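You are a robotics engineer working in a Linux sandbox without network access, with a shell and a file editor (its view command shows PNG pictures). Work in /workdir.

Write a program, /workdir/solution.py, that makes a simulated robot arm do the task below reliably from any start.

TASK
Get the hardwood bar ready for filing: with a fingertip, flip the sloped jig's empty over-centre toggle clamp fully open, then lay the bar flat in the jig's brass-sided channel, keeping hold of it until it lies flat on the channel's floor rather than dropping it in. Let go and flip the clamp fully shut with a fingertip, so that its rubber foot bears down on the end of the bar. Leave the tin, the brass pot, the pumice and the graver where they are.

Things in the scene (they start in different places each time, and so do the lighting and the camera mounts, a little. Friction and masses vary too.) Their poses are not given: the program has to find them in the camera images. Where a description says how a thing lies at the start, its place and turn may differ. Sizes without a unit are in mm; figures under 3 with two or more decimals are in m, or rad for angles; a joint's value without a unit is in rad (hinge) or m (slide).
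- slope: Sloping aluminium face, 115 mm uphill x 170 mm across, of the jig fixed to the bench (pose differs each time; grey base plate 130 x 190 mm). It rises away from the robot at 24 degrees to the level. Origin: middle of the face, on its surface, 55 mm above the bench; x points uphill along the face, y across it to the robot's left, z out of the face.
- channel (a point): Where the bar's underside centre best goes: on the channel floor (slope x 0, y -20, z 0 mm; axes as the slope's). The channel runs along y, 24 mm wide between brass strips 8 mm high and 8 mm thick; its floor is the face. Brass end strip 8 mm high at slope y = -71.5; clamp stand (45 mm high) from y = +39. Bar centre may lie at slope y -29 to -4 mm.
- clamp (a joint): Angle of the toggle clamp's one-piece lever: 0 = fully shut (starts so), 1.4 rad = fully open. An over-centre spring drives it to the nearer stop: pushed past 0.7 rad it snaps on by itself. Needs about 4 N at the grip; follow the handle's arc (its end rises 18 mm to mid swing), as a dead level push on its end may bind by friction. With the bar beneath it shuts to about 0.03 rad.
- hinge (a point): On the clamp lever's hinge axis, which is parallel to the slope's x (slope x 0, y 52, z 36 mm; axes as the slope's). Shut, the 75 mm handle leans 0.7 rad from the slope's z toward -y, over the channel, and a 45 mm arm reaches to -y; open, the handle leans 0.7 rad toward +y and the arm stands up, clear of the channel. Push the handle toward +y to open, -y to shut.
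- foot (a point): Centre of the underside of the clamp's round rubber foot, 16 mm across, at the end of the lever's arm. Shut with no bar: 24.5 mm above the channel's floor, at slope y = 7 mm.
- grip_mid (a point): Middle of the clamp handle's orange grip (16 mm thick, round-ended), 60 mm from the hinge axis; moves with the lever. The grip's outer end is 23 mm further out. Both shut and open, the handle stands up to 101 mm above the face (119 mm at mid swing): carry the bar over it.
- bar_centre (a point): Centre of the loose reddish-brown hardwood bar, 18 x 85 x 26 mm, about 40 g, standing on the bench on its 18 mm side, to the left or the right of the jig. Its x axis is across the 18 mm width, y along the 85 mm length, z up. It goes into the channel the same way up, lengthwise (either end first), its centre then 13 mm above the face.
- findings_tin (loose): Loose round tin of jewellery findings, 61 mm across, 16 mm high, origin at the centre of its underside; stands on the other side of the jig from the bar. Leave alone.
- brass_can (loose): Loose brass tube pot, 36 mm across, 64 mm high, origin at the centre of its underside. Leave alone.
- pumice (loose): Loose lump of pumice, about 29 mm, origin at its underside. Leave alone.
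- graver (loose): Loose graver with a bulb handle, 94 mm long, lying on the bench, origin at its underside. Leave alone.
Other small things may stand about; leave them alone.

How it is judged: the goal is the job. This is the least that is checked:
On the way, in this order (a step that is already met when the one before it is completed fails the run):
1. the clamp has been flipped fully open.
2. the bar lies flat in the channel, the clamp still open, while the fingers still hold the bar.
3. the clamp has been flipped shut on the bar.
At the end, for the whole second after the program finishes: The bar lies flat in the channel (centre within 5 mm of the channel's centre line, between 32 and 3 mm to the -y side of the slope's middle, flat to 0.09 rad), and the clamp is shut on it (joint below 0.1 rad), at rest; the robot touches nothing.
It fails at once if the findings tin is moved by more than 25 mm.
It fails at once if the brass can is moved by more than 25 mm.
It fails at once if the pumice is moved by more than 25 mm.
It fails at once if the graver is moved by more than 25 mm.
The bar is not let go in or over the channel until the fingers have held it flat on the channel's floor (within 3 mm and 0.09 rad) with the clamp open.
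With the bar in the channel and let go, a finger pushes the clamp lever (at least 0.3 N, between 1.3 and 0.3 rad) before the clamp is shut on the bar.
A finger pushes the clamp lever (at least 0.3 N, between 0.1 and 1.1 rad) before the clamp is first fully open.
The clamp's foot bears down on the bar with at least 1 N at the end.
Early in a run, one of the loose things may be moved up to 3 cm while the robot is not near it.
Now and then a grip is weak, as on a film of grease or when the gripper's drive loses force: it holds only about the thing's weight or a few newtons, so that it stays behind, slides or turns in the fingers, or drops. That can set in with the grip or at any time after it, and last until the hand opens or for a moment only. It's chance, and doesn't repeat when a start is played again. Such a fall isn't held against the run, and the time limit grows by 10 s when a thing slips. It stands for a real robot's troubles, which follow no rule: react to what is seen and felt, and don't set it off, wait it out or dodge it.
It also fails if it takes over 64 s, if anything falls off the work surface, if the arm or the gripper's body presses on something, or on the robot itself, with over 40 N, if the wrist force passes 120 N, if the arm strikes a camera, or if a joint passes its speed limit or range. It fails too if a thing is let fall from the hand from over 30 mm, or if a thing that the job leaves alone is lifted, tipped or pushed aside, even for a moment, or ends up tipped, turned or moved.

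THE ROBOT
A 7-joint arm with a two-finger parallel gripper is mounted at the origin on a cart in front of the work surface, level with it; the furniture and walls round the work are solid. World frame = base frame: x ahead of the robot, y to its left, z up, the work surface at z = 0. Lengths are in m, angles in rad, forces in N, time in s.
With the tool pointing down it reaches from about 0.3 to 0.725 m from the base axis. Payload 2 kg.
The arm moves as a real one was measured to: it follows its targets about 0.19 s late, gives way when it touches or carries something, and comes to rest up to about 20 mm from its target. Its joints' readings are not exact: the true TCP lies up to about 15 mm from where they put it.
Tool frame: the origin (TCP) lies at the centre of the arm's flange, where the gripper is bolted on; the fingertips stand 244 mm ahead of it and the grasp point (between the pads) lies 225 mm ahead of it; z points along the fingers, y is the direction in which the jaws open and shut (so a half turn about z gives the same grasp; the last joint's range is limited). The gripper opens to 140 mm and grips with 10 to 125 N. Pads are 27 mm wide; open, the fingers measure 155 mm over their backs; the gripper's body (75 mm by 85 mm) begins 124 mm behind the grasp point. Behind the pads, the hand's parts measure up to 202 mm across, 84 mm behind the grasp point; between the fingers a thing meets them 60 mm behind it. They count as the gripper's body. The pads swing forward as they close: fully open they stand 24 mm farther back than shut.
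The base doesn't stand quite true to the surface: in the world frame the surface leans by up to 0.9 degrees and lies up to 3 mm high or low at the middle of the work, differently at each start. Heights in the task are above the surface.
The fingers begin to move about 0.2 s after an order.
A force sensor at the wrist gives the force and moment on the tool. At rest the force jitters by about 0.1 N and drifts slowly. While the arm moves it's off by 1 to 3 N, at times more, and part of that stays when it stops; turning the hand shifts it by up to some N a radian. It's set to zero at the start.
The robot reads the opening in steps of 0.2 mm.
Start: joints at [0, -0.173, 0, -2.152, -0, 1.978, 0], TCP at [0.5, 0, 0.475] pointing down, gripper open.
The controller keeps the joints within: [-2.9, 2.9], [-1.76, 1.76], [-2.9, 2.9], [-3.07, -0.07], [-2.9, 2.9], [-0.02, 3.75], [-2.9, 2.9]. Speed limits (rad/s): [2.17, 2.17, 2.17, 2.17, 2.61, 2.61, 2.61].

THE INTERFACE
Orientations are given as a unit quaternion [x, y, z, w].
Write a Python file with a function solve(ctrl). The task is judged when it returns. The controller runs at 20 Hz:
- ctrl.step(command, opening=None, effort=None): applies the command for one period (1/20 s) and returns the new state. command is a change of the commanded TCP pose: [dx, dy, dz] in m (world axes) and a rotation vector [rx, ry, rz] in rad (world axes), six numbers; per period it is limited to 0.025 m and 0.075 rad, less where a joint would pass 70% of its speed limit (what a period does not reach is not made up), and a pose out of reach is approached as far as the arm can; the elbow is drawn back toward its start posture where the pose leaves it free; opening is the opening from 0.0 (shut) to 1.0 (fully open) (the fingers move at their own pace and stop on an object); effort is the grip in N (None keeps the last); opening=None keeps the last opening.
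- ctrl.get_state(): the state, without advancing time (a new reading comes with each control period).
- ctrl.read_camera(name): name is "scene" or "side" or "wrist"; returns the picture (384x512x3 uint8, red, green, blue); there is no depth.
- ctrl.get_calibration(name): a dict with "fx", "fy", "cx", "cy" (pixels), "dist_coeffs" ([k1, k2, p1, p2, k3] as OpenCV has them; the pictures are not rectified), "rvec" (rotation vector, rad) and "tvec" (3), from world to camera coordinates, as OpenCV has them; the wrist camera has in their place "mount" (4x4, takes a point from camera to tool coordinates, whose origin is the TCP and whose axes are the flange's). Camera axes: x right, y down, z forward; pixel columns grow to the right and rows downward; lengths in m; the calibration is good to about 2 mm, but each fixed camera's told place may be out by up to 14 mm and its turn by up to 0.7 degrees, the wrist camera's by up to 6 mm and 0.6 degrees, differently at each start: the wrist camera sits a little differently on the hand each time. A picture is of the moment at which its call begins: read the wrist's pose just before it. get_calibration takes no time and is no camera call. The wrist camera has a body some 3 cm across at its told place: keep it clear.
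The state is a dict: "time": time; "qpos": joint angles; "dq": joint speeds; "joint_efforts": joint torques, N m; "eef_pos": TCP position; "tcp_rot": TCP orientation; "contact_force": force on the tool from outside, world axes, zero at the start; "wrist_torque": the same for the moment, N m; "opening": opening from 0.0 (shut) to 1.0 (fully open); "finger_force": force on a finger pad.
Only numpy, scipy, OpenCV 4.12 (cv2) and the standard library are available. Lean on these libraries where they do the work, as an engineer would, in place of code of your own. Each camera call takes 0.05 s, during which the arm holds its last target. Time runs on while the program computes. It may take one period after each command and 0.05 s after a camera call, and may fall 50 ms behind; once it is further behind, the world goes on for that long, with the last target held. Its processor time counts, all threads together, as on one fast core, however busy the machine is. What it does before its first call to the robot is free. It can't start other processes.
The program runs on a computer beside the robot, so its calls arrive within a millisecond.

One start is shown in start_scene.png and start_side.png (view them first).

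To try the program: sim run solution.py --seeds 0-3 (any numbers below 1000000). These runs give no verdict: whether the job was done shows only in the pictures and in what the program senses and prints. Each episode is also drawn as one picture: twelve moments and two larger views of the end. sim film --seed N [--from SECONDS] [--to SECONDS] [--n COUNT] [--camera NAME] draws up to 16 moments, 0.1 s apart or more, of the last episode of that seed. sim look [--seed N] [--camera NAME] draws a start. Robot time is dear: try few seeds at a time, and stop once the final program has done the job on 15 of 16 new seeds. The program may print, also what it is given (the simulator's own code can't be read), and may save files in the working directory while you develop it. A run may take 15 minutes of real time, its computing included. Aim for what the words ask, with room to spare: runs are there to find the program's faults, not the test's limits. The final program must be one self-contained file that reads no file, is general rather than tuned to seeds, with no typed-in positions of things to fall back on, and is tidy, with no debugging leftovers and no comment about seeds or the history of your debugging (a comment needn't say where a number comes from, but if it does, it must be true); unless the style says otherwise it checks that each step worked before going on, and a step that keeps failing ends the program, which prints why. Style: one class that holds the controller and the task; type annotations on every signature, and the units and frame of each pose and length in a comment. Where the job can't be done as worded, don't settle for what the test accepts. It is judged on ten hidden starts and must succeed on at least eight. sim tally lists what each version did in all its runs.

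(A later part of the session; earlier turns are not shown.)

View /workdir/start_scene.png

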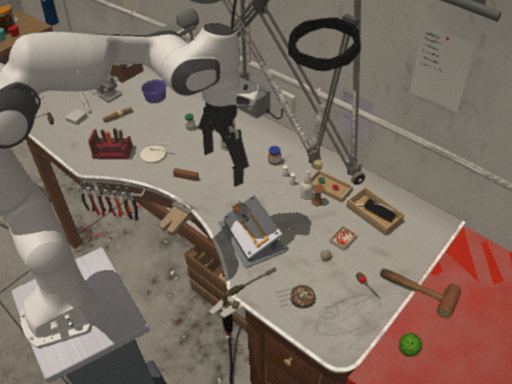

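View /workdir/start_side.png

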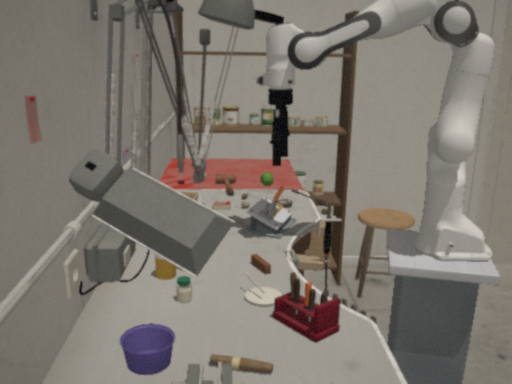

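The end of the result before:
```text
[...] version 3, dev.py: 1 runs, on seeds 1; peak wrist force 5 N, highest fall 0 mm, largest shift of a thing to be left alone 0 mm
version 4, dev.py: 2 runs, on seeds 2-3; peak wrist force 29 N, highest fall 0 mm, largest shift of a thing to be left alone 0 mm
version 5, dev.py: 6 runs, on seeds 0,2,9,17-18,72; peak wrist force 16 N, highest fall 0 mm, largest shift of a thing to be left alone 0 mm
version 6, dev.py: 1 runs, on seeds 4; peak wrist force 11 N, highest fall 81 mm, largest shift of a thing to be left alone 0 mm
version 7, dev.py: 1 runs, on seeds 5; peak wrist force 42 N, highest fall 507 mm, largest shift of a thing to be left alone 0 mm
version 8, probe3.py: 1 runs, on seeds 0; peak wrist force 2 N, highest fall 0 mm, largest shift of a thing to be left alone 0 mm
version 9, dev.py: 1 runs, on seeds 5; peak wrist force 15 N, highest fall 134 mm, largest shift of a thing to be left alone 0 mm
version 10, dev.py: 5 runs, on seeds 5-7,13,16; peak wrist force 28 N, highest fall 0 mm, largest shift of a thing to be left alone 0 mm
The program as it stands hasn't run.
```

```bash
cd /workdir && sed -n 315,620p solution.py
```

```bash
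cd /workdir && sed -n 620,920p solution.py
```

```text
    sighting = Sighting(view, points, pixels[best], normals)
    spread = (0.004,) * 6
    error = fit_pose(np.eye(4), spread, np.eye(4), [sighting], 1.0)
    for image, reach, least_drop in ((dark, 4, 0.1), (dark, 2, 0.1), (-grey, 1.5, 6)):
        sighting = sight_edges(view, image, error, points, normals, reach, least_drop)
        error = fit_pose(np.eye(4), spread, error, [sighting], 0.5)
    agreeing = np.sum(abs(misfit(error, [sighting])) < 0.7)
    return np.linalg.inv(error @ told) if agreeing > 0.5 * len(points) else None


# ---------------------------------------------------------------- seeing the jig

def strip_scores(view: View, brass: Array, slopes: Sequence[Array], shifts: Array) -> Array:
    """How well the brass U fits (at most 1) for each slope pose and each shift (m), in world."""
    along = np.linspace(-0.068, 0.024, 10)
    on = list(product((-0.016, 0.016), along)) + [(x, -0.075) for x in np.linspace(-0.01, 0.01, 6)]
    off = (list(product((-0.03, 0, 0.03), along[1::2]))
           + list(product((-0.016, 0, 0.016), (-0.085, 0.036))))
    points = np.c_[np.array(on + off), np.full(len(on + off), STRIP_HEIGHT)]  # m, slope frame
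    weights = np.r_[np.full(len(on), 1 / len(on)), np.full(len(off), -1 / len(off))]
    return np.array([read(brass, project(view, transform(slope, points) + shifts[:, None]))
                     @ weights for slope in slopes])


def find_jig(view: View) -> Optional[Array]:
    """Rough pose (world) of the slope, from its brass U."""
    brass = np.clip((view.yellow - np.maximum(view.red, 0)) / 0.15, 0, 1)
    _, _, stats, centres = cv2.connectedComponentsWithStats((brass > 0.6).astype(np.uint8))
    brass = cv2.GaussianBlur(brass, (0, 0), 1.0)
    slopes = [make_pose((0, 0, SLOPE_HEIGHT), (0, 0, yaw)) @ make_pose(turn=(0, -SLOPE_TILT, 0))
              for yaw in np.radians(np.arange(-36, 37, 4))]
    grid = np.mgrid[-0.024:0.025:0.004, -0.02:0.07:0.004, 0:1].reshape(3, -1).T  # m, world axes
    best_score, best = 0.56, None
    for blob in np.argsort(-stats[1:, cv2.CC_STAT_AREA])[:8] + 1:
        spot = cast(view, centres[blob], make_pose((0, 0, SLOPE_HEIGHT + STRIP_HEIGHT)))
        if stats[blob, cv2.CC_STAT_AREA] > 30 and 0.3 < np.hypot(*spot[:2]) < 0.8:
            shifts = grid + [spot[0], spot[1], 0]
            scores = strip_scores(view, brass, slopes, shifts)
            turn, shift = np.unravel_index(scores.argmax(), scores.shape)
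            if scores.max() > best_score:
                best_score, best = scores.max(), make_pose(shifts[shift]) @ slopes[turn]
    return best


def dark_dots(view: View, distance: float) -> Array:
    """How much each pixel looks like the centre of a screw's dark socket, distance (m) away."""
    sigma = np.clip(0.56 / distance, 1.3, 2.4)  # pixels
    smooth = cv2.GaussianBlur(cv2.log(view.rgb[..., 0] + 20), (0, 0), sigma) * sigma ** 2
    xx, yy, xy = (cv2.Sobel(smooth.astype(np.float32), cv2.CV_32F, *order)
                  for order in ((2, 0), (0, 2), (1, 1)))
    least_curvature = (xx + yy) / 2 - np.hypot((xx - yy) / 2, xy)  # small on edges and lines
    return np.maximum(least_curvature, 0) * (1 - view.blocked)


def sight_screws(view: View, dots: Array, slope: Array, reach: int) -> Sighting:
    """The screws that show within reach (pixels) of their places for a slope pose (world)."""
    points, pixels = [], []
    for screw, centre in zip(SCREWS, np.round(project(view, transform(slope, SCREWS)))):
        if read(view.blocked, centre[None, None], 1.0) > 0:
            continue
        patch = cv2.getRectSubPix(dots, (2 * reach + 3,) * 2, tuple(centre))
        _, strength, _, (column, row) = cv2.minMaxLoc(patch[1:-1, 1:-1])
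        peak = patch[row:row + 3, column:column + 3]
        if strength > 0.1 and strength >= peak.max():
            mass = cv2.moments(np.maximum(peak - 0.3 * strength, 0))
            points.append(screw)
            pixels.append(centre + [column, row] - reach - 1
                          + np.array([mass["m10"], mass["m01"]]) / mass["m00"])
    return Sighting(view, np.repeat(np.reshape(points, (-1, 3)), 2, axis=0),
                    np.repeat(np.reshape(pixels, (-1, 2)), 2, axis=0),
                    np.tile(np.eye(2), (len(points), 1)))


def refine_jig(view: View, slope: Array, slack: float, least_screws: int) -> Optional[Array]:
    """Pose (world) of the slope from its screws, given one that is good to about slack (m)."""
    ray = slope[:3, 3] - view.eye
    dots = dark_dots(view, np.linalg.norm(ray))
    hits = cv2.dilate(np.minimum(dots / 0.3, 1), np.ones((3, 3)))
    across = np.linspace(-slack, slack, 2 * int(slack / 0.0015) + 1)
    shifts = np.array(list(product(across, across, np.linspace(-1.5, 1.5, 5) * slack)))
    shifts = shifts @ np.array([slope[:3, 0], slope[:3, 1], ray / np.linalg.norm(ray)])
    slopes = [slope @ make_pose(turn=(0, 0, yaw)) for yaw in np.linspace(-6, 6, 7) * slack]
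    scores = np.array([read(hits, project(view, transform(s, SCREWS) + shifts[:, None])).sum(axis=1)
                       for s in slopes])
    turn, shift = np.unravel_index(scores.argmax(), scores.shape)
    seen = make_pose(shifts[shift]) @ slopes[turn]
    for reach in (4, 2):
        sighting = sight_screws(view, dots, seen, reach)
        seen = fit_pose(slope, np.array([1, 1, 1, 1.5, 1.5, 5]) * slack, seen, [sighting], 0.3)
    agreeing = np.sum(np.hypot(*misfit(seen, [sighting]).reshape(-1, 2).T) < 1.0)
    return seen if agreeing >= least_screws else None


def grip_pixels(view: View, slope: Array, angle: float, margin: float) -> Array:
    """Pixels round the orange grip grown by margin (m), for a slope pose (world) and lever angle."""
    ends = transform(slope, np.array([handle_point(angle, r) for r in (0.044, HANDLE_LENGTH)]))
    return project(view, (ends[:, None] + (GRIP_RADIUS + margin) * SPHERE).reshape(-1, 3))


def lever_angle(view: View, slope: Array) -> Optional[float]:
    """The clamp's angle (rad) from its orange grip, given the slope's pose (world)."""
    orange = (np.clip((view.red - 0.12) / 0.12, 0, 1) - 0.5) * (1 - view.blocked)
    angles = np.arange(LEVER_SHUT - 0.1, LEVER_OPEN + 0.11, 0.025)
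    scores = [np.vdot(paint(np.zeros_like(orange), grip_pixels(view, slope, angle, 0.0)), orange)
              for angle in angles]
    return float(angles[np.argmax(scores)]) if max(scores) > 40 else None


# ---------------------------------------------------------------- seeing the bar

def woodiness(view: View) -> Array:
    """0 to 1: how much each pixel looks like the reddish-brown hardwood."""
    tint = np.minimum(view.red / 0.16, (view.red - 0.6 * view.yellow) / 0.08)
    return np.clip(tint, 0, 1) * (1 - view.blocked)


def wood_mask(view: View) -> Array:
    """1 where the picture shows hardwood, with specks removed."""
    return cv2.medianBlur((woodiness(view) > 0.6).astype(np.uint8), 3)


def overlap(view: View, mask: Array, bar: Array) -> float:
    """Intersection over union of the visible bar at a pose (world) and the mask around it."""
    shape = paint(np.zeros_like(mask), project(view, transform(bar, box_corners(BAR_SIZE))))
    x, y, width, height = cv2.boundingRect(shape)
    window = np.s_[max(y - 20, 0):y + height + 20, max(x - 20, 0):x + width + 20]
    shape, mask = shape[window] * (view.blocked[window] == 0), mask[window]
    return np.count_nonzero(shape & mask) / max(np.count_nonzero(shape | mask), 1)


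def find_bars(view: View, rests: Sequence[Rest]) -> list[tuple[float, Array]]:
    """Rough poses (world) of whatever looks like the bar, with their overlaps, the best first."""
    _, labels, stats, centres = cv2.connectedComponentsWithStats(wood_mask(view))
    focal_length = np.linalg.norm(np.cross(view.matrix[0, :3], view.matrix[2, :3]))  # pixels
    found = []
    for label, rest in product(np.flatnonzero(stats[1:, cv2.CC_STAT_AREA] > 40) + 1, rests):
        spot = cast(view, centres[label], rest.plane)
        local = transform(np.linalg.inv(rest.plane), spot)
        area = stats[label, cv2.CC_STAT_AREA] * np.sum((spot - view.eye) ** 2) / focal_length ** 2
        if np.all(abs(local[:2]) < rest.extent) and 0.0005 < area < 0.0045:  # m^2
            blob = (labels == label).astype(np.uint8)
            bars = [rest.plane @ make_pose(local, (0, 0, yaw)) @ make_pose(turn=(0, rest.roll, 0))
                    for yaw in np.radians(np.arange(0, 180, 7.5))]
            found.append(max(((overlap(view, blob, bar), bar) for bar in bars),
                             key=lambda entry: entry[0]))
    return sorted(found, key=lambda entry: -entry[0])


def refine_bar(views: Sequence[View], bar: Array, spread: Sequence[float]) -> tuple[float, Array]:
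    """Fit the bar's outline; returns its mean overlap in the views, and its pose (world).

    spread: how far the given pose (world) may be out, along (m) and about (rad) the bar's axes.
    """
    woods = [woodiness(view) for view in views]
    tints = [view.rgb[..., 0] - view.rgb[..., 1] for view in views]
    seen = bar
    for images, reach, least_drop, noise in ((woods, 12, 0.2, 2.0), (woods, 5, 0.2, 1.0),
                                             (woods, 2, 0.2, 0.7), (tints, 1, 2, 0.7)):
        sightings = []
        for view, image in zip(views, images):
            edges = sight_edges(view, image, seen, *outline(view, seen, BAR_OUTLINE), reach, least_drop)
            at_end = abs(edges.points[:, 1:2]) > 0.499 * BAR_OUTLINE[1]
            # The ends tell the bar's distance far better than its width does.
            sightings.append(edges._replace(normals=edges.normals * np.where(at_end, 1.0, 0.35)))
        seen = fit_pose(bar, spread, seen, sightings, noise)
    return float(np.mean([overlap(view, wood_mask(view), seen) for view in views])), seen


# ---------------------------------------------------------------- keeping clear of the clutter

def find_obstacles(views: Sequence[View], bar: Array, bench: float) -> Array:
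    """Points (m, world) on the edges of things round the bar's pose and the bench's height (world).

    Level planes are swept through three wrist views. An edge lies at the height where two views
    clearly agree on it and the third does not show bare bench.
    """
    size, unseen, centre = 256, 10.0, np.r_[bar[:2, 3], bench]
    details = []
    for view in views:
        grey, wood = cv2.log(view.rgb.mean(axis=2) + 15), woodiness(view)
        grey += wood * (cv2.blur(grey, (61, 61)) - grey)  # fade the bar, to see what is over it
        detail = cv2.GaussianBlur(grey, (0, 0), 1.0) - cv2.GaussianBlur(grey, (0, 0), 3.0)
        hidden = cv2.dilate(view.blocked, np.ones((13, 13)), borderValue=1.0)
        details.append(np.where(hidden > 0, np.float32(unseen), detail))
    eye = np.mean([view.eye for view in views], axis=0)
    heights = centre[2] + np.arange(-0.02, 0.165, 0.005)
    grids, layers = [], []  # grids: from a layer's pixels to world (m), along rays from the eye
    for height in heights:
        share = (eye[2] - height) / (eye[2] - centre[2])
        step = 0.0014 * share
        corner = eye + share * (centre - eye) - [step * size / 2, step * size / 2, 0]
        grids.append(np.array([[step, 0, corner[0]], [0, step, corner[1]], [0, 0, height], [0, 0, 1]]))
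        warped = [cv2.warpPerspective(detail, view.matrix @ grids[-1], (size, size), borderValue=unseen,
                                      flags=cv2.INTER_LINEAR | cv2.WARP_INVERSE_MAP)
                  for view, detail in zip(views, details)]
        images = warped + [warped[k - 1] - warped[k - 2] for k in range(3)]
        layers.append([cv2.blur(abs(image), (5, 5))[::2, ::2] for image in images])
    energies, mismatches = np.split(np.swapaxes(layers, 0, 1), 2)
    points = []
    for third in range(3):
        energy = np.maximum(energies[third - 1], energies[third - 2])
        costs = np.where((energy > 0.015) & (energy < 0.3), mismatches[third] / (energy + 0.005), 2)
        best, least = costs.argmin(axis=0), costs.min(axis=0)
        rival = np.where(abs(heights[:, None, None] - heights[best]) > 0.022, costs, 2).min(axis=0)
        witness = np.take_along_axis(energies[third], best[None], axis=0)[0]
        rows, columns = np.nonzero((least < 0.4) & (least < 0.55 * rival) & (witness > 0.012))
        pixels = np.c_[2 * columns, 2 * rows, np.ones(len(rows))]
        points.append(np.einsum("nij,nj->ni", np.array(grids)[best[rows, columns], :3], pixels))
    points = np.concatenate(points)
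    on_bar = np.zeros(len(points))
    for view in views:
        corners = project(view, transform(bar, box_corners(BAR_SIZE + 0.008)))
        on_bar += Delaunay(corners).find_simplex(project(view, points)) >= 0
    apart = box_distance(transform(np.linalg.inv(bar), points), BAR_SIZE / 2) > 0.014
    points = np.unique(np.round(points[apart & (on_bar < 2)] / 0.004), axis=0) * 0.004
    return points[KDTree(points).query_ball_point(points, 0.012, return_length=True) >= 14]


def open_jig_points() -> Array:
    """Points (m, slope frame) over the jig's face, its clamp's stand and its open lever."""
    face = np.mgrid[-0.0575:0.0575:9j, -0.085:0.085:13j, 0:1].reshape(3, -1).T
    stand = np.mgrid[-0.015:0.015:3j, 0.039:0.065:3j, 0.005:0.045:3j].reshape(3, -1).T
    handle = [handle_point(LEVER_OPEN, radius) for radius in np.linspace(0.015, HANDLE_LENGTH, 6)]
    arm_and_foot = [(0, 0.048, 0.06), (0, 0.044, 0.08), (0, 0.038, 0.079)]
    lever = np.r_[handle, arm_and_foot][:, None] + GRIP_RADIUS * SPHERE[::2]
    return np.r_[face, stand, lever.reshape(-1, 3)]


def box_distance(points: Array, half_size: Array) -> Array:
    """Distance (m) of points (m, box frame) from a box centred on its frame."""
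    return np.linalg.norm(np.maximum(abs(points) - half_size, 0), axis=-1)


def crowding(route: Sequence[Array], bar: Array, gap: float, obstacles: Array) -> float:
    """By how much (m) the hand and the bar fall short of the room they should have on a route.

    The route's tip poses (world) share one orientation; at the last, the bar is at its pose
    (world). gap is the jaws' opening (m), and the obstacles are points (m, world).
    """
    ends = np.array([pose[:3, 3] - route[-1][:3, 3] for pose in route])
    shifts = np.concatenate([np.linspace(a, b, int(np.linalg.norm(b - a) / 0.025) + 2)
                             for a, b in zip(ends, ends[1:])])
    points = obstacles - shifts[:, None]
    margins = np.interp(obstacles[:, 2] - bar[2, 3], (0.02, 0.06), (0.008, 0.028))
    hand = ((0.025, 0.0135, gap / 2 + PAD_THICKNESS, 0.025),  # m, tip frame: how far back a
            (0.058, 0.016, gap / 2 + 0.02, 0.013),            # part's centre is, and its half size
            (0.105, 0.02, max(gap / 2 + 0.033, 0.064), 0.045),
            (0.2, 0.04, 0.045, 0.06))
    local = transform(np.linalg.inv(route[-1]), points)
    room = np.min([box_distance(local + [0, 0, back], np.array(half)) for back, *half in hand], axis=0)
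    lifted = transform(np.linalg.inv(bar), points[shifts[:, 2] > 0.015])
    return max(np.max(margins - room, initial=0.0),
               np.max(margins - 0.01 - box_distance(lifted, BAR_SIZE / 2), initial=0.0))


def plan_route(grips: Sequence[tuple[float, Array]], bar: Array, gap: float, obstacles: Array,
               height: float) -> tuple[float, list[Array]]:
    """The best way down from a height (m, world) to one of the grips, and its cost (m).

    A grip is a penalty (m) and a tip pose (world); the other arguments are as for crowding. The
    route's tip poses (world) lead down, sideways in under any overhang, and along the fingers.
    """
    sidesteps = [np.zeros(3)] + [length * np.array([np.cos(angle), np.sin(angle), 0])
                                 for length in (0.04, 0.08) for angle in np.arange(8) * np.pi / 4]
    options = [(penalty + 0.04 * np.linalg.norm(sidestep), tip, sidestep)
               for penalty, tip in grips if wrist_twist(tip) < 2.65 for sidestep in sidesteps]
    best_cost, best = np.inf, []
    for penalty, tip, sidestep in sorted(options, key=lambda option: option[0]):
        if penalty >= best_cost:
            break
        near = tip @ make_pose((0, 0, -0.034))
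        aside = make_pose(sidestep) @ near
        high = raised(aside, max(height - aside[2, 3], 0.0))
        route = [high, aside, near, tip] if sidestep.any() else [high, near, tip]
        reach = np.hypot(*(high @ np.linalg.inv(TIP))[:2, 3])  # m, of the flange
        overreach = max(reach - 0.72 + 0.06 * np.linalg.norm(tip[:2, 2]), 0.34 - reach, 0.0)
        cost = penalty + 0.3 * overreach + crowding(route, bar, gap, obstacles)
        if cost < best_cost:
            best_cost, best = cost, route
    return best_cost, best


# ---------------------------------------------------------------- the task

class BarClamper:
    """The controller and the task. A step that fails raises RuntimeError with the reason."""

    def __init__(self, ctrl: Any) -> None:
        self.ctrl = ctrl
        self.state = ctrl.get_state()
        self.lenses = {name: ctrl.get_calibration(name) for name in ("scene", "wrist")}
        self.mount = np.array(self.lenses["wrist"]["mount"])  # wrist camera's pose, tool frame
        self.goal = self.tip()  # pose (world) at which the tip is wanted
        self.past_goals = deque([self.goal] * LAG_PERIODS, maxlen=LAG_PERIODS)
        self.sent = self.tool()  # pose (world) that the commands so far add up to
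        self.trim = np.zeros(6)  # m and rad, world axes: added to the goal against friction and sag
        self.wanted_gap = FULL_GAP  # m
        self.slope: Optional[Array] = None  # pose, world
        self.lever = LEVER_SHUT  # rad
        self.held: Optional[Array] = None  # pose (tip frame) of the bar while it is gripped
        self.home: Optional[Array] = None  # pose (world) at which the bar first stood
        self.hint: Optional[Array] = None  # pose (world) at which the bar last left the fingers
        self.start_views: list[View] = []
        self.obstacles = self.home_obstacles = np.empty((0, 3))  # m, world: seen round bar and home
        self.bumps = np.empty((0, 3))  # m, world: where the hand has met something unseen
        self.trail: list[Array] = []  # tip poses (world) that lead back up to the travel height
```

```text
        self.trail: list[Array] = []  # tip poses (world) that lead back up to the travel height

    # ------------------------------------------------------------ senses

    def tool(self) -> Array:
        """Measured pose (world) of the tool."""
        return make_pose(self.state["eef_pos"], Rotation.from_quat(self.state["tcp_rot"]).as_rotvec())

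    def tip(self) -> Array:
        """Measured pose (world) of the tip."""
        return self.tool() @ TIP

    def gap(self) -> float:
        """Measured opening (m) of the jaws."""
        return self.state["opening"] * FULL_GAP

    def force(self) -> Array:
        """Force (N, world axes) on the tool."""
        return np.array(self.state["contact_force"])

    def look(self, name: str = "wrist") -> View:
        """A picture from a camera, with the hand masked out of the wrist camera's."""
        self.state = self.ctrl.get_state()
        picture, lens = self.ctrl.read_camera(name), self.lenses[name]
        if name != "wrist":
            camera = np.linalg.inv(make_pose(np.ravel(lens["tvec"]), lens["rvec"]))
            return make_view(picture, lens, camera)
        view = make_view(picture, lens, self.tool() @ self.mount)
        block_hand(view, self.tool(), self.gap())
        return view

    def look_for_wood(self) -> View:
        """A wrist picture with the orange grip masked out too, as its colour is near the bar's."""
        view = self.look()
        paint(view.blocked, grip_pixels(view, self.slope, self.lever, 0.005))
        return view

    # ------------------------------------------------------------ motion

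    def tick(self, gain: float = 0.0) -> None:
        """Command the goal for one period; gain is the share of the error added to the trim."""
        trim = self.trim + gain * difference(self.past_goals[0], self.tip())
        self.trim = np.clip(trim, -TRIM_LIMIT, TRIM_LIMIT)
        self.sent = displaced(self.sent, self.trim - trim)  # the excess is motion the arm never made
        self.past_goals.append(self.goal)
        command = difference(displaced(self.goal, self.trim) @ np.linalg.inv(TIP), self.sent)
        command /= max(1.0, np.linalg.norm(command[:3]) / 0.024, np.linalg.norm(command[3:]) / 0.072)
        self.sent = displaced(self.sent, command)
        self.state = self.ctrl.step(command, self.wanted_gap / FULL_GAP, GRIP_FORCE)
        if self.held is not None and self.gap() < BAR_SIZE[0] / 2:
            self.hint, self.held = self.tip() @ self.held, None
            self.halt()
            raise RuntimeError("the bar slipped out of the fingers")

    def halt(self) -> None:
        """Make the goal the place where the tip is."""
        self.goal = self.tip()
        self.past_goals.extend([self.goal] * LAG_PERIODS)

    def follow(self, path: Callable[[float], Array], duration: float, gain: float,
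               limit: float) -> None:
        """Lead the tip along path(0..1), a pose (world), unless it meets more than limit (N)."""
        rest = self.force()
        count = max(int(np.ceil(duration / PERIOD)), 1)
        for share in np.arange(1, count + 1) / count:
            self.goal = path(share)
            if gain == 0:
                self.trim *= 0.92  # the friction it made up for changes over a long move
            self.tick(gain)
            if np.linalg.norm(self.force() - rest) > limit:
                self.recoil()
                raise RuntimeError("the hand met something on its way")

    def recoil(self) -> None:
        """Note where the hand has met something, and ease off the way it is pushed."""
        fingers = self.held is None and self.state["finger_force"] > 2.0
        across, back = (0.004, 0.0) if fingers else (0.025, 0.06)  # m: fingertips, or knuckles
        spots = np.array([[0, side * (self.gap() / 2 + across), -back] for side in (-1, 1)])
        self.bumps = np.r_[self.bumps, transform(self.tip(), spots)]
        self.halt()
        self.goal = make_pose(0.01 * self.force() / np.linalg.norm(self.force())) @ self.goal
        for _ in range(2 * LAG_PERIODS):
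            self.tick()

    def move(self, target: Array, speed: float = 0.28, limit: float = 18.0) -> None:
        """Move the tip smoothly to a pose (world) at a mean speed (m/s), guarded by limit (N)."""
        start, target = heading(self.goal), tucked(target)
        span = heading(target) - start
        swing = (target - self.goal) @ np.linalg.inv(TIP)
        distance = max(np.linalg.norm(span[:3]), np.linalg.norm(swing[:3, 3]))  # of tip or flange
        duration = max(distance / speed, np.linalg.norm(span[3:]) / 0.9, 2.2 * np.sqrt(distance))
        self.follow(lambda u: tucked(from_heading(start + span * u * u * (3 - 2 * u))), duration,
                    0.0 if distance > 0.11 else 0.06, limit)

    def settle(self, tolerance: float, timeout: float = 1.5) -> None:
        """Wait until the tip stays within tolerance (m) of the goal, for at most timeout (s)."""
        calm = 0
        for index in range(int(timeout / PERIOD)):
            self.tick(0.12 if index >= LAG_PERIODS else 0.04)
            error = np.linalg.norm(difference(self.goal, self.tip()).reshape(2, 3), axis=1)
            calm = calm + 1 if error[0] < tolerance and error[1] < 12 * tolerance else 0
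            if calm >= 3:
                return

    def set_jaws(self, gap: float) -> None:
        """Open or shut the jaws toward gap (m) and wait until they stop."""
        self.wanted_gap = gap
        gaps = deque(maxlen=3)
        for index in range(40):
            self.tick()
            gaps.append(self.gap())
            if abs(self.gap() - gap) < 0.001 or (index >= 8 and np.ptp(gaps) < 0.0003):
                return

    def travel_height(self) -> float:
        """Height (m, world) of the tip at which a carried bar clears the jig and the clutter."""
        return self.slope[2, 3] + OVER_HANDLE * np.cos(SLOPE_TILT)

    def descend(self, target: Array, speed: float = 0.09) -> None:
        """Move warily to a tip pose (world) among things, at speed (m/s), noting the way back."""
        self.trail.append(self.goal)
        self.move(target, speed, 8.0)

    def withdraw(self) -> None:
        """Go back up the way the hand came down."""
        while self.trail:
            self.move(self.trail[-1], 0.15)
            self.trail.pop()

    def travel(self, target: Array) -> None:
        """Go at the travel height to a tip pose (world), or to the place straight above it."""
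        self.withdraw()
        if self.goal[2, 3] < self.travel_height() - 0.03:
            self.move(raised(self.goal, self.travel_height() - self.goal[2, 3]), 0.15)
        self.move(raised(target, max(self.travel_height() - target[2, 3], 0.0)))

    def approach(self, route: Sequence[Array]) -> None:
        """Follow a planned route of tip poses (world), all but its last leg."""
        if np.linalg.norm(route[0][:2, 3] - self.goal[:2, 3]) > 0.1:
            self.travel(route[0])
        self.move(route[0])
        self.settle(0.01)
        for waypoint in route[1:-1]:
            self.descend(waypoint)
        self.settle(0.004)

    def lower(self, target: Array, up: Array, press: float, gate: Optional[float] = None) -> None:
        """Lower the tip slowly against the unit vector up (world), toward a pose (world).

        It stops when the force has grown by press (N). At the height gate (m) above the pose,
        if given, it waits until the held bar is lined up sideways.
        """
        rest, waited = self.force() @ up, 0.0
        height = (self.goal[:3, 3] - target[:3, 3]) @ up
        while self.force() @ up - rest < press:
            if height < -0.03:
                raise RuntimeError("the bar met no surface where one was expected")
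            error = difference(self.tip(), target)
            aside = abs(error[:3] @ target[:3, 1]) + abs(error[3:] @ up) * BAR_SIZE[1] / 2
            if gate is not None and 0 < height - gate < 0.002 and aside > 0.0018 and waited < 2.5:
                waited += PERIOD
            else:
                height -= 0.018 * PERIOD
            self.goal = make_pose(up * height) @ target
            self.tick(0.1)
        height = (self.tip()[:3, 3] - target[:3, 3]) @ up - 0.002  # keeps a light pressure
        self.goal = make_pose(up * height) @ target
        for _ in range(LAG_PERIODS):
            self.tick()

    # ------------------------------------------------------------ the jig and its clamp

    def calibrate_camera(self) -> None:
        """Correct the wrist camera's mount by where it sees the open fingers."""
        picture = self.ctrl.read_camera("wrist")
        mount = fit_mount(make_view(picture, self.lenses["wrist"], np.eye(4)), self.mount)
        if mount is None:
            self.move(self.goal @ make_pose((0.03, 0.03, 0)))
            raise RuntimeError("the fingers do not show clearly")
        self.mount = mount
        self.start_views = [self.look("scene"), self.look()]

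    def view_jig(self, along: float) -> View:
        """Look at the whole jig past the shut fingers, from over the place along (m) its y axis."""
        self.move(self.slope @ make_pose((0.045, along, OVER_HANDLE)) @ JAWS_ALONG_Y)
        self.settle(0.012)
        return self.look()

    def spot_jig(self) -> None:
        """Find the jig roughly, looking from further out if the fingers hide it."""
        start, self.wanted_gap = self.goal, 0.0
        self.slope = find_jig(self.start_views[-1])
        for aside in (0.0, 0.08, -0.08):  # m, tip frame
            if self.slope is None:
                self.move(start @ make_pose((0.12, aside, -0.01), (0, 0.25, 0)))
                self.settle(0.012)
                self.slope = find_jig(self.look())
        if self.slope is None:
            raise RuntimeError("the jig is not in sight")

    def survey_jig(self) -> None:
        """Measure the jig from close by."""
        view = self.view_jig(-0.02)
        rough = find_jig(view)
        fine = None if rough is None else refine_jig(view, rough, 0.009, 6)
        if fine is None:  # the next try sees it from another side, and in another light
            self.slope = (self.slope if rough is None else rough) @ make_pose((0.01, 0.02, 0))
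            raise RuntimeError("the jig's screws do not show clearly")
        self.slope = fine

    def track_jig(self, view: View) -> None:
        """Update the slope's pose from a close view, as the arm's errors vary with its posture."""
        seen = refine_jig(view, self.slope, 0.003, 4)
        if seen is None:
            seen = refine_jig(view, self.slope, 0.009, 5)
        if seen is not None:
            self.slope = seen

    def flip_clamp(self, end: float) -> None:
        """Push the handle over centre with the back of a fingertip, toward the stop at end (rad)."""
        start = LEVER_OPEN - end
        way = np.sign(end - start)
        last = LEVER_UPRIGHT + way * 0.35

        def behind_handle(angle: float, clearance: float = 0.0) -> Array:
            """Tip pose (world) that is clearance (m) short of the handle's end at the angle."""
            point = handle_point(angle, HANDLE_LENGTH)
            if way * (angle - LEVER_UPRIGHT) > 0:  # stay high while the clamp's arm snaps past
                point[2] = HINGE[2] + HANDLE_LENGTH
            point -= [0, way * (GRIP_RADIUS + PAD_THICKNESS + clearance), 0.012]
            return self.slope @ make_pose(point) @ JAWS_ALONG_Y

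        ready = behind_handle(start, 0.016)
        depth = OVER_HANDLE - (np.linalg.inv(self.slope) @ ready)[2, 3]
        self.withdraw()
        self.wanted_gap = 0.0
        self.move(ready @ make_pose((0, 0, -depth)))
        self.settle(0.008)
        self.set_jaws(0.0)
        self.descend(ready, 0.07)
        self.settle(0.004)
        self.move(behind_handle(start))
        self.follow(lambda u: behind_handle(start + u * (last - start)), 1.7, 0.03, 25.0)
        self.settle(0.008, 0.4)
        self.trail = []
        self.move(self.goal @ make_pose((0.01, 0, -0.035)))
        view = self.view_jig(0.02)
        self.track_jig(view)
        angle = lever_angle(view, self.slope)
        if angle is None or abs(angle - end) > 0.13:
            raise RuntimeError(f"the lever stands at {angle} rad instead of {end}")
        self.lever = end

    # ------------------------------------------------------------ finding the bar

    def rests(self) -> list[Rest]:
        """How the bar may lie: upright on the bench until it has been handled."""
        bench = make_pose((0.5, 0, self.slope[2, 3] - SLOPE_HEIGHT))
        surfaces = [(bench, (0.2, 0.55))]  # the part of the bench within the arm's reach
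        attitudes = [(BAR_SIZE[2], 0.0)]
        if self.home is not None:
            surfaces.append((self.slope @ make_pose((0, 0, STRIP_HEIGHT / 2)), (0.07, 0.1)))
            attitudes.append((BAR_SIZE[0], np.pi / 2))
        return [Rest(surface @ make_pose((0, 0, height / 2)), extent, roll)
                for surface, extent in surfaces for height, roll in attitudes]

    def grasp_pose(self, thing: Array) -> Array:
        """Tip pose (world) at a thing's pose (world), jaws along its x, with least wrist turning."""
        def turning(tip: Array) -> float:
            yaws = [heading(pose)[5] for pose in (self.goal, tip, self.slope @ JAWS_ALONG_X)]
            return abs(yaws[1] - yaws[0]) + 1.5 * abs(yaws[2] - yaws[1]) + 20 * (wrist_twist(tip) > 2.4)

        return min((thing @ make_pose(turn=(0, 0, spin)) @ JAWS_ALONG_X for spin in (0, np.pi)),
                   key=turning)

    def look_down_on(self, bar: Array) -> View:
        """Look, jaws open, straight down on a rough pose (world) of the bar."""
        x, y, _, _, _, yaw = heading(self.grasp_pose(levelled(bar)))
        within_reach = min(1.0, 0.68 / np.hypot(x, y))
        self.wanted_gap = FULL_GAP
        self.travel(from_heading([x * within_reach, y * within_reach, 0, 0, 0, yaw]))
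        self.settle(0.012)
        self.set_jaws(FULL_GAP)
        return self.look_for_wood()

    def measure_bar(self, rough: Array) -> Optional[Array]:
        """Pose (world) of the bar near a rough pose (world), or None; maps the clutter round it."""
        for _ in range(2):
            views = [self.look_down_on(rough)]
            found = find_bars(views[0], self.rests())
            if not found or found[0][0] < 0.5:
                return None
            offset, rough = np.linalg.norm(found[0][1][:2, 3] - rough[:2, 3]), found[0][1]
            if offset < 0.06:
                break
        start, inward = self.goal, -np.sign(self.goal[1, 3])
        for step in ((-0.045, 0.025 * inward, 0), (0, 0.05 * inward, 0)):  # m, world axes
            self.move(make_pose(step) @ start)
            self.settle(0.015)
            views.append(self.look_for_wood())
        fits = [refine_bar(views, bar, (0.012, 0.012, 0.008, 0.002, 0.002, 0.2))
```

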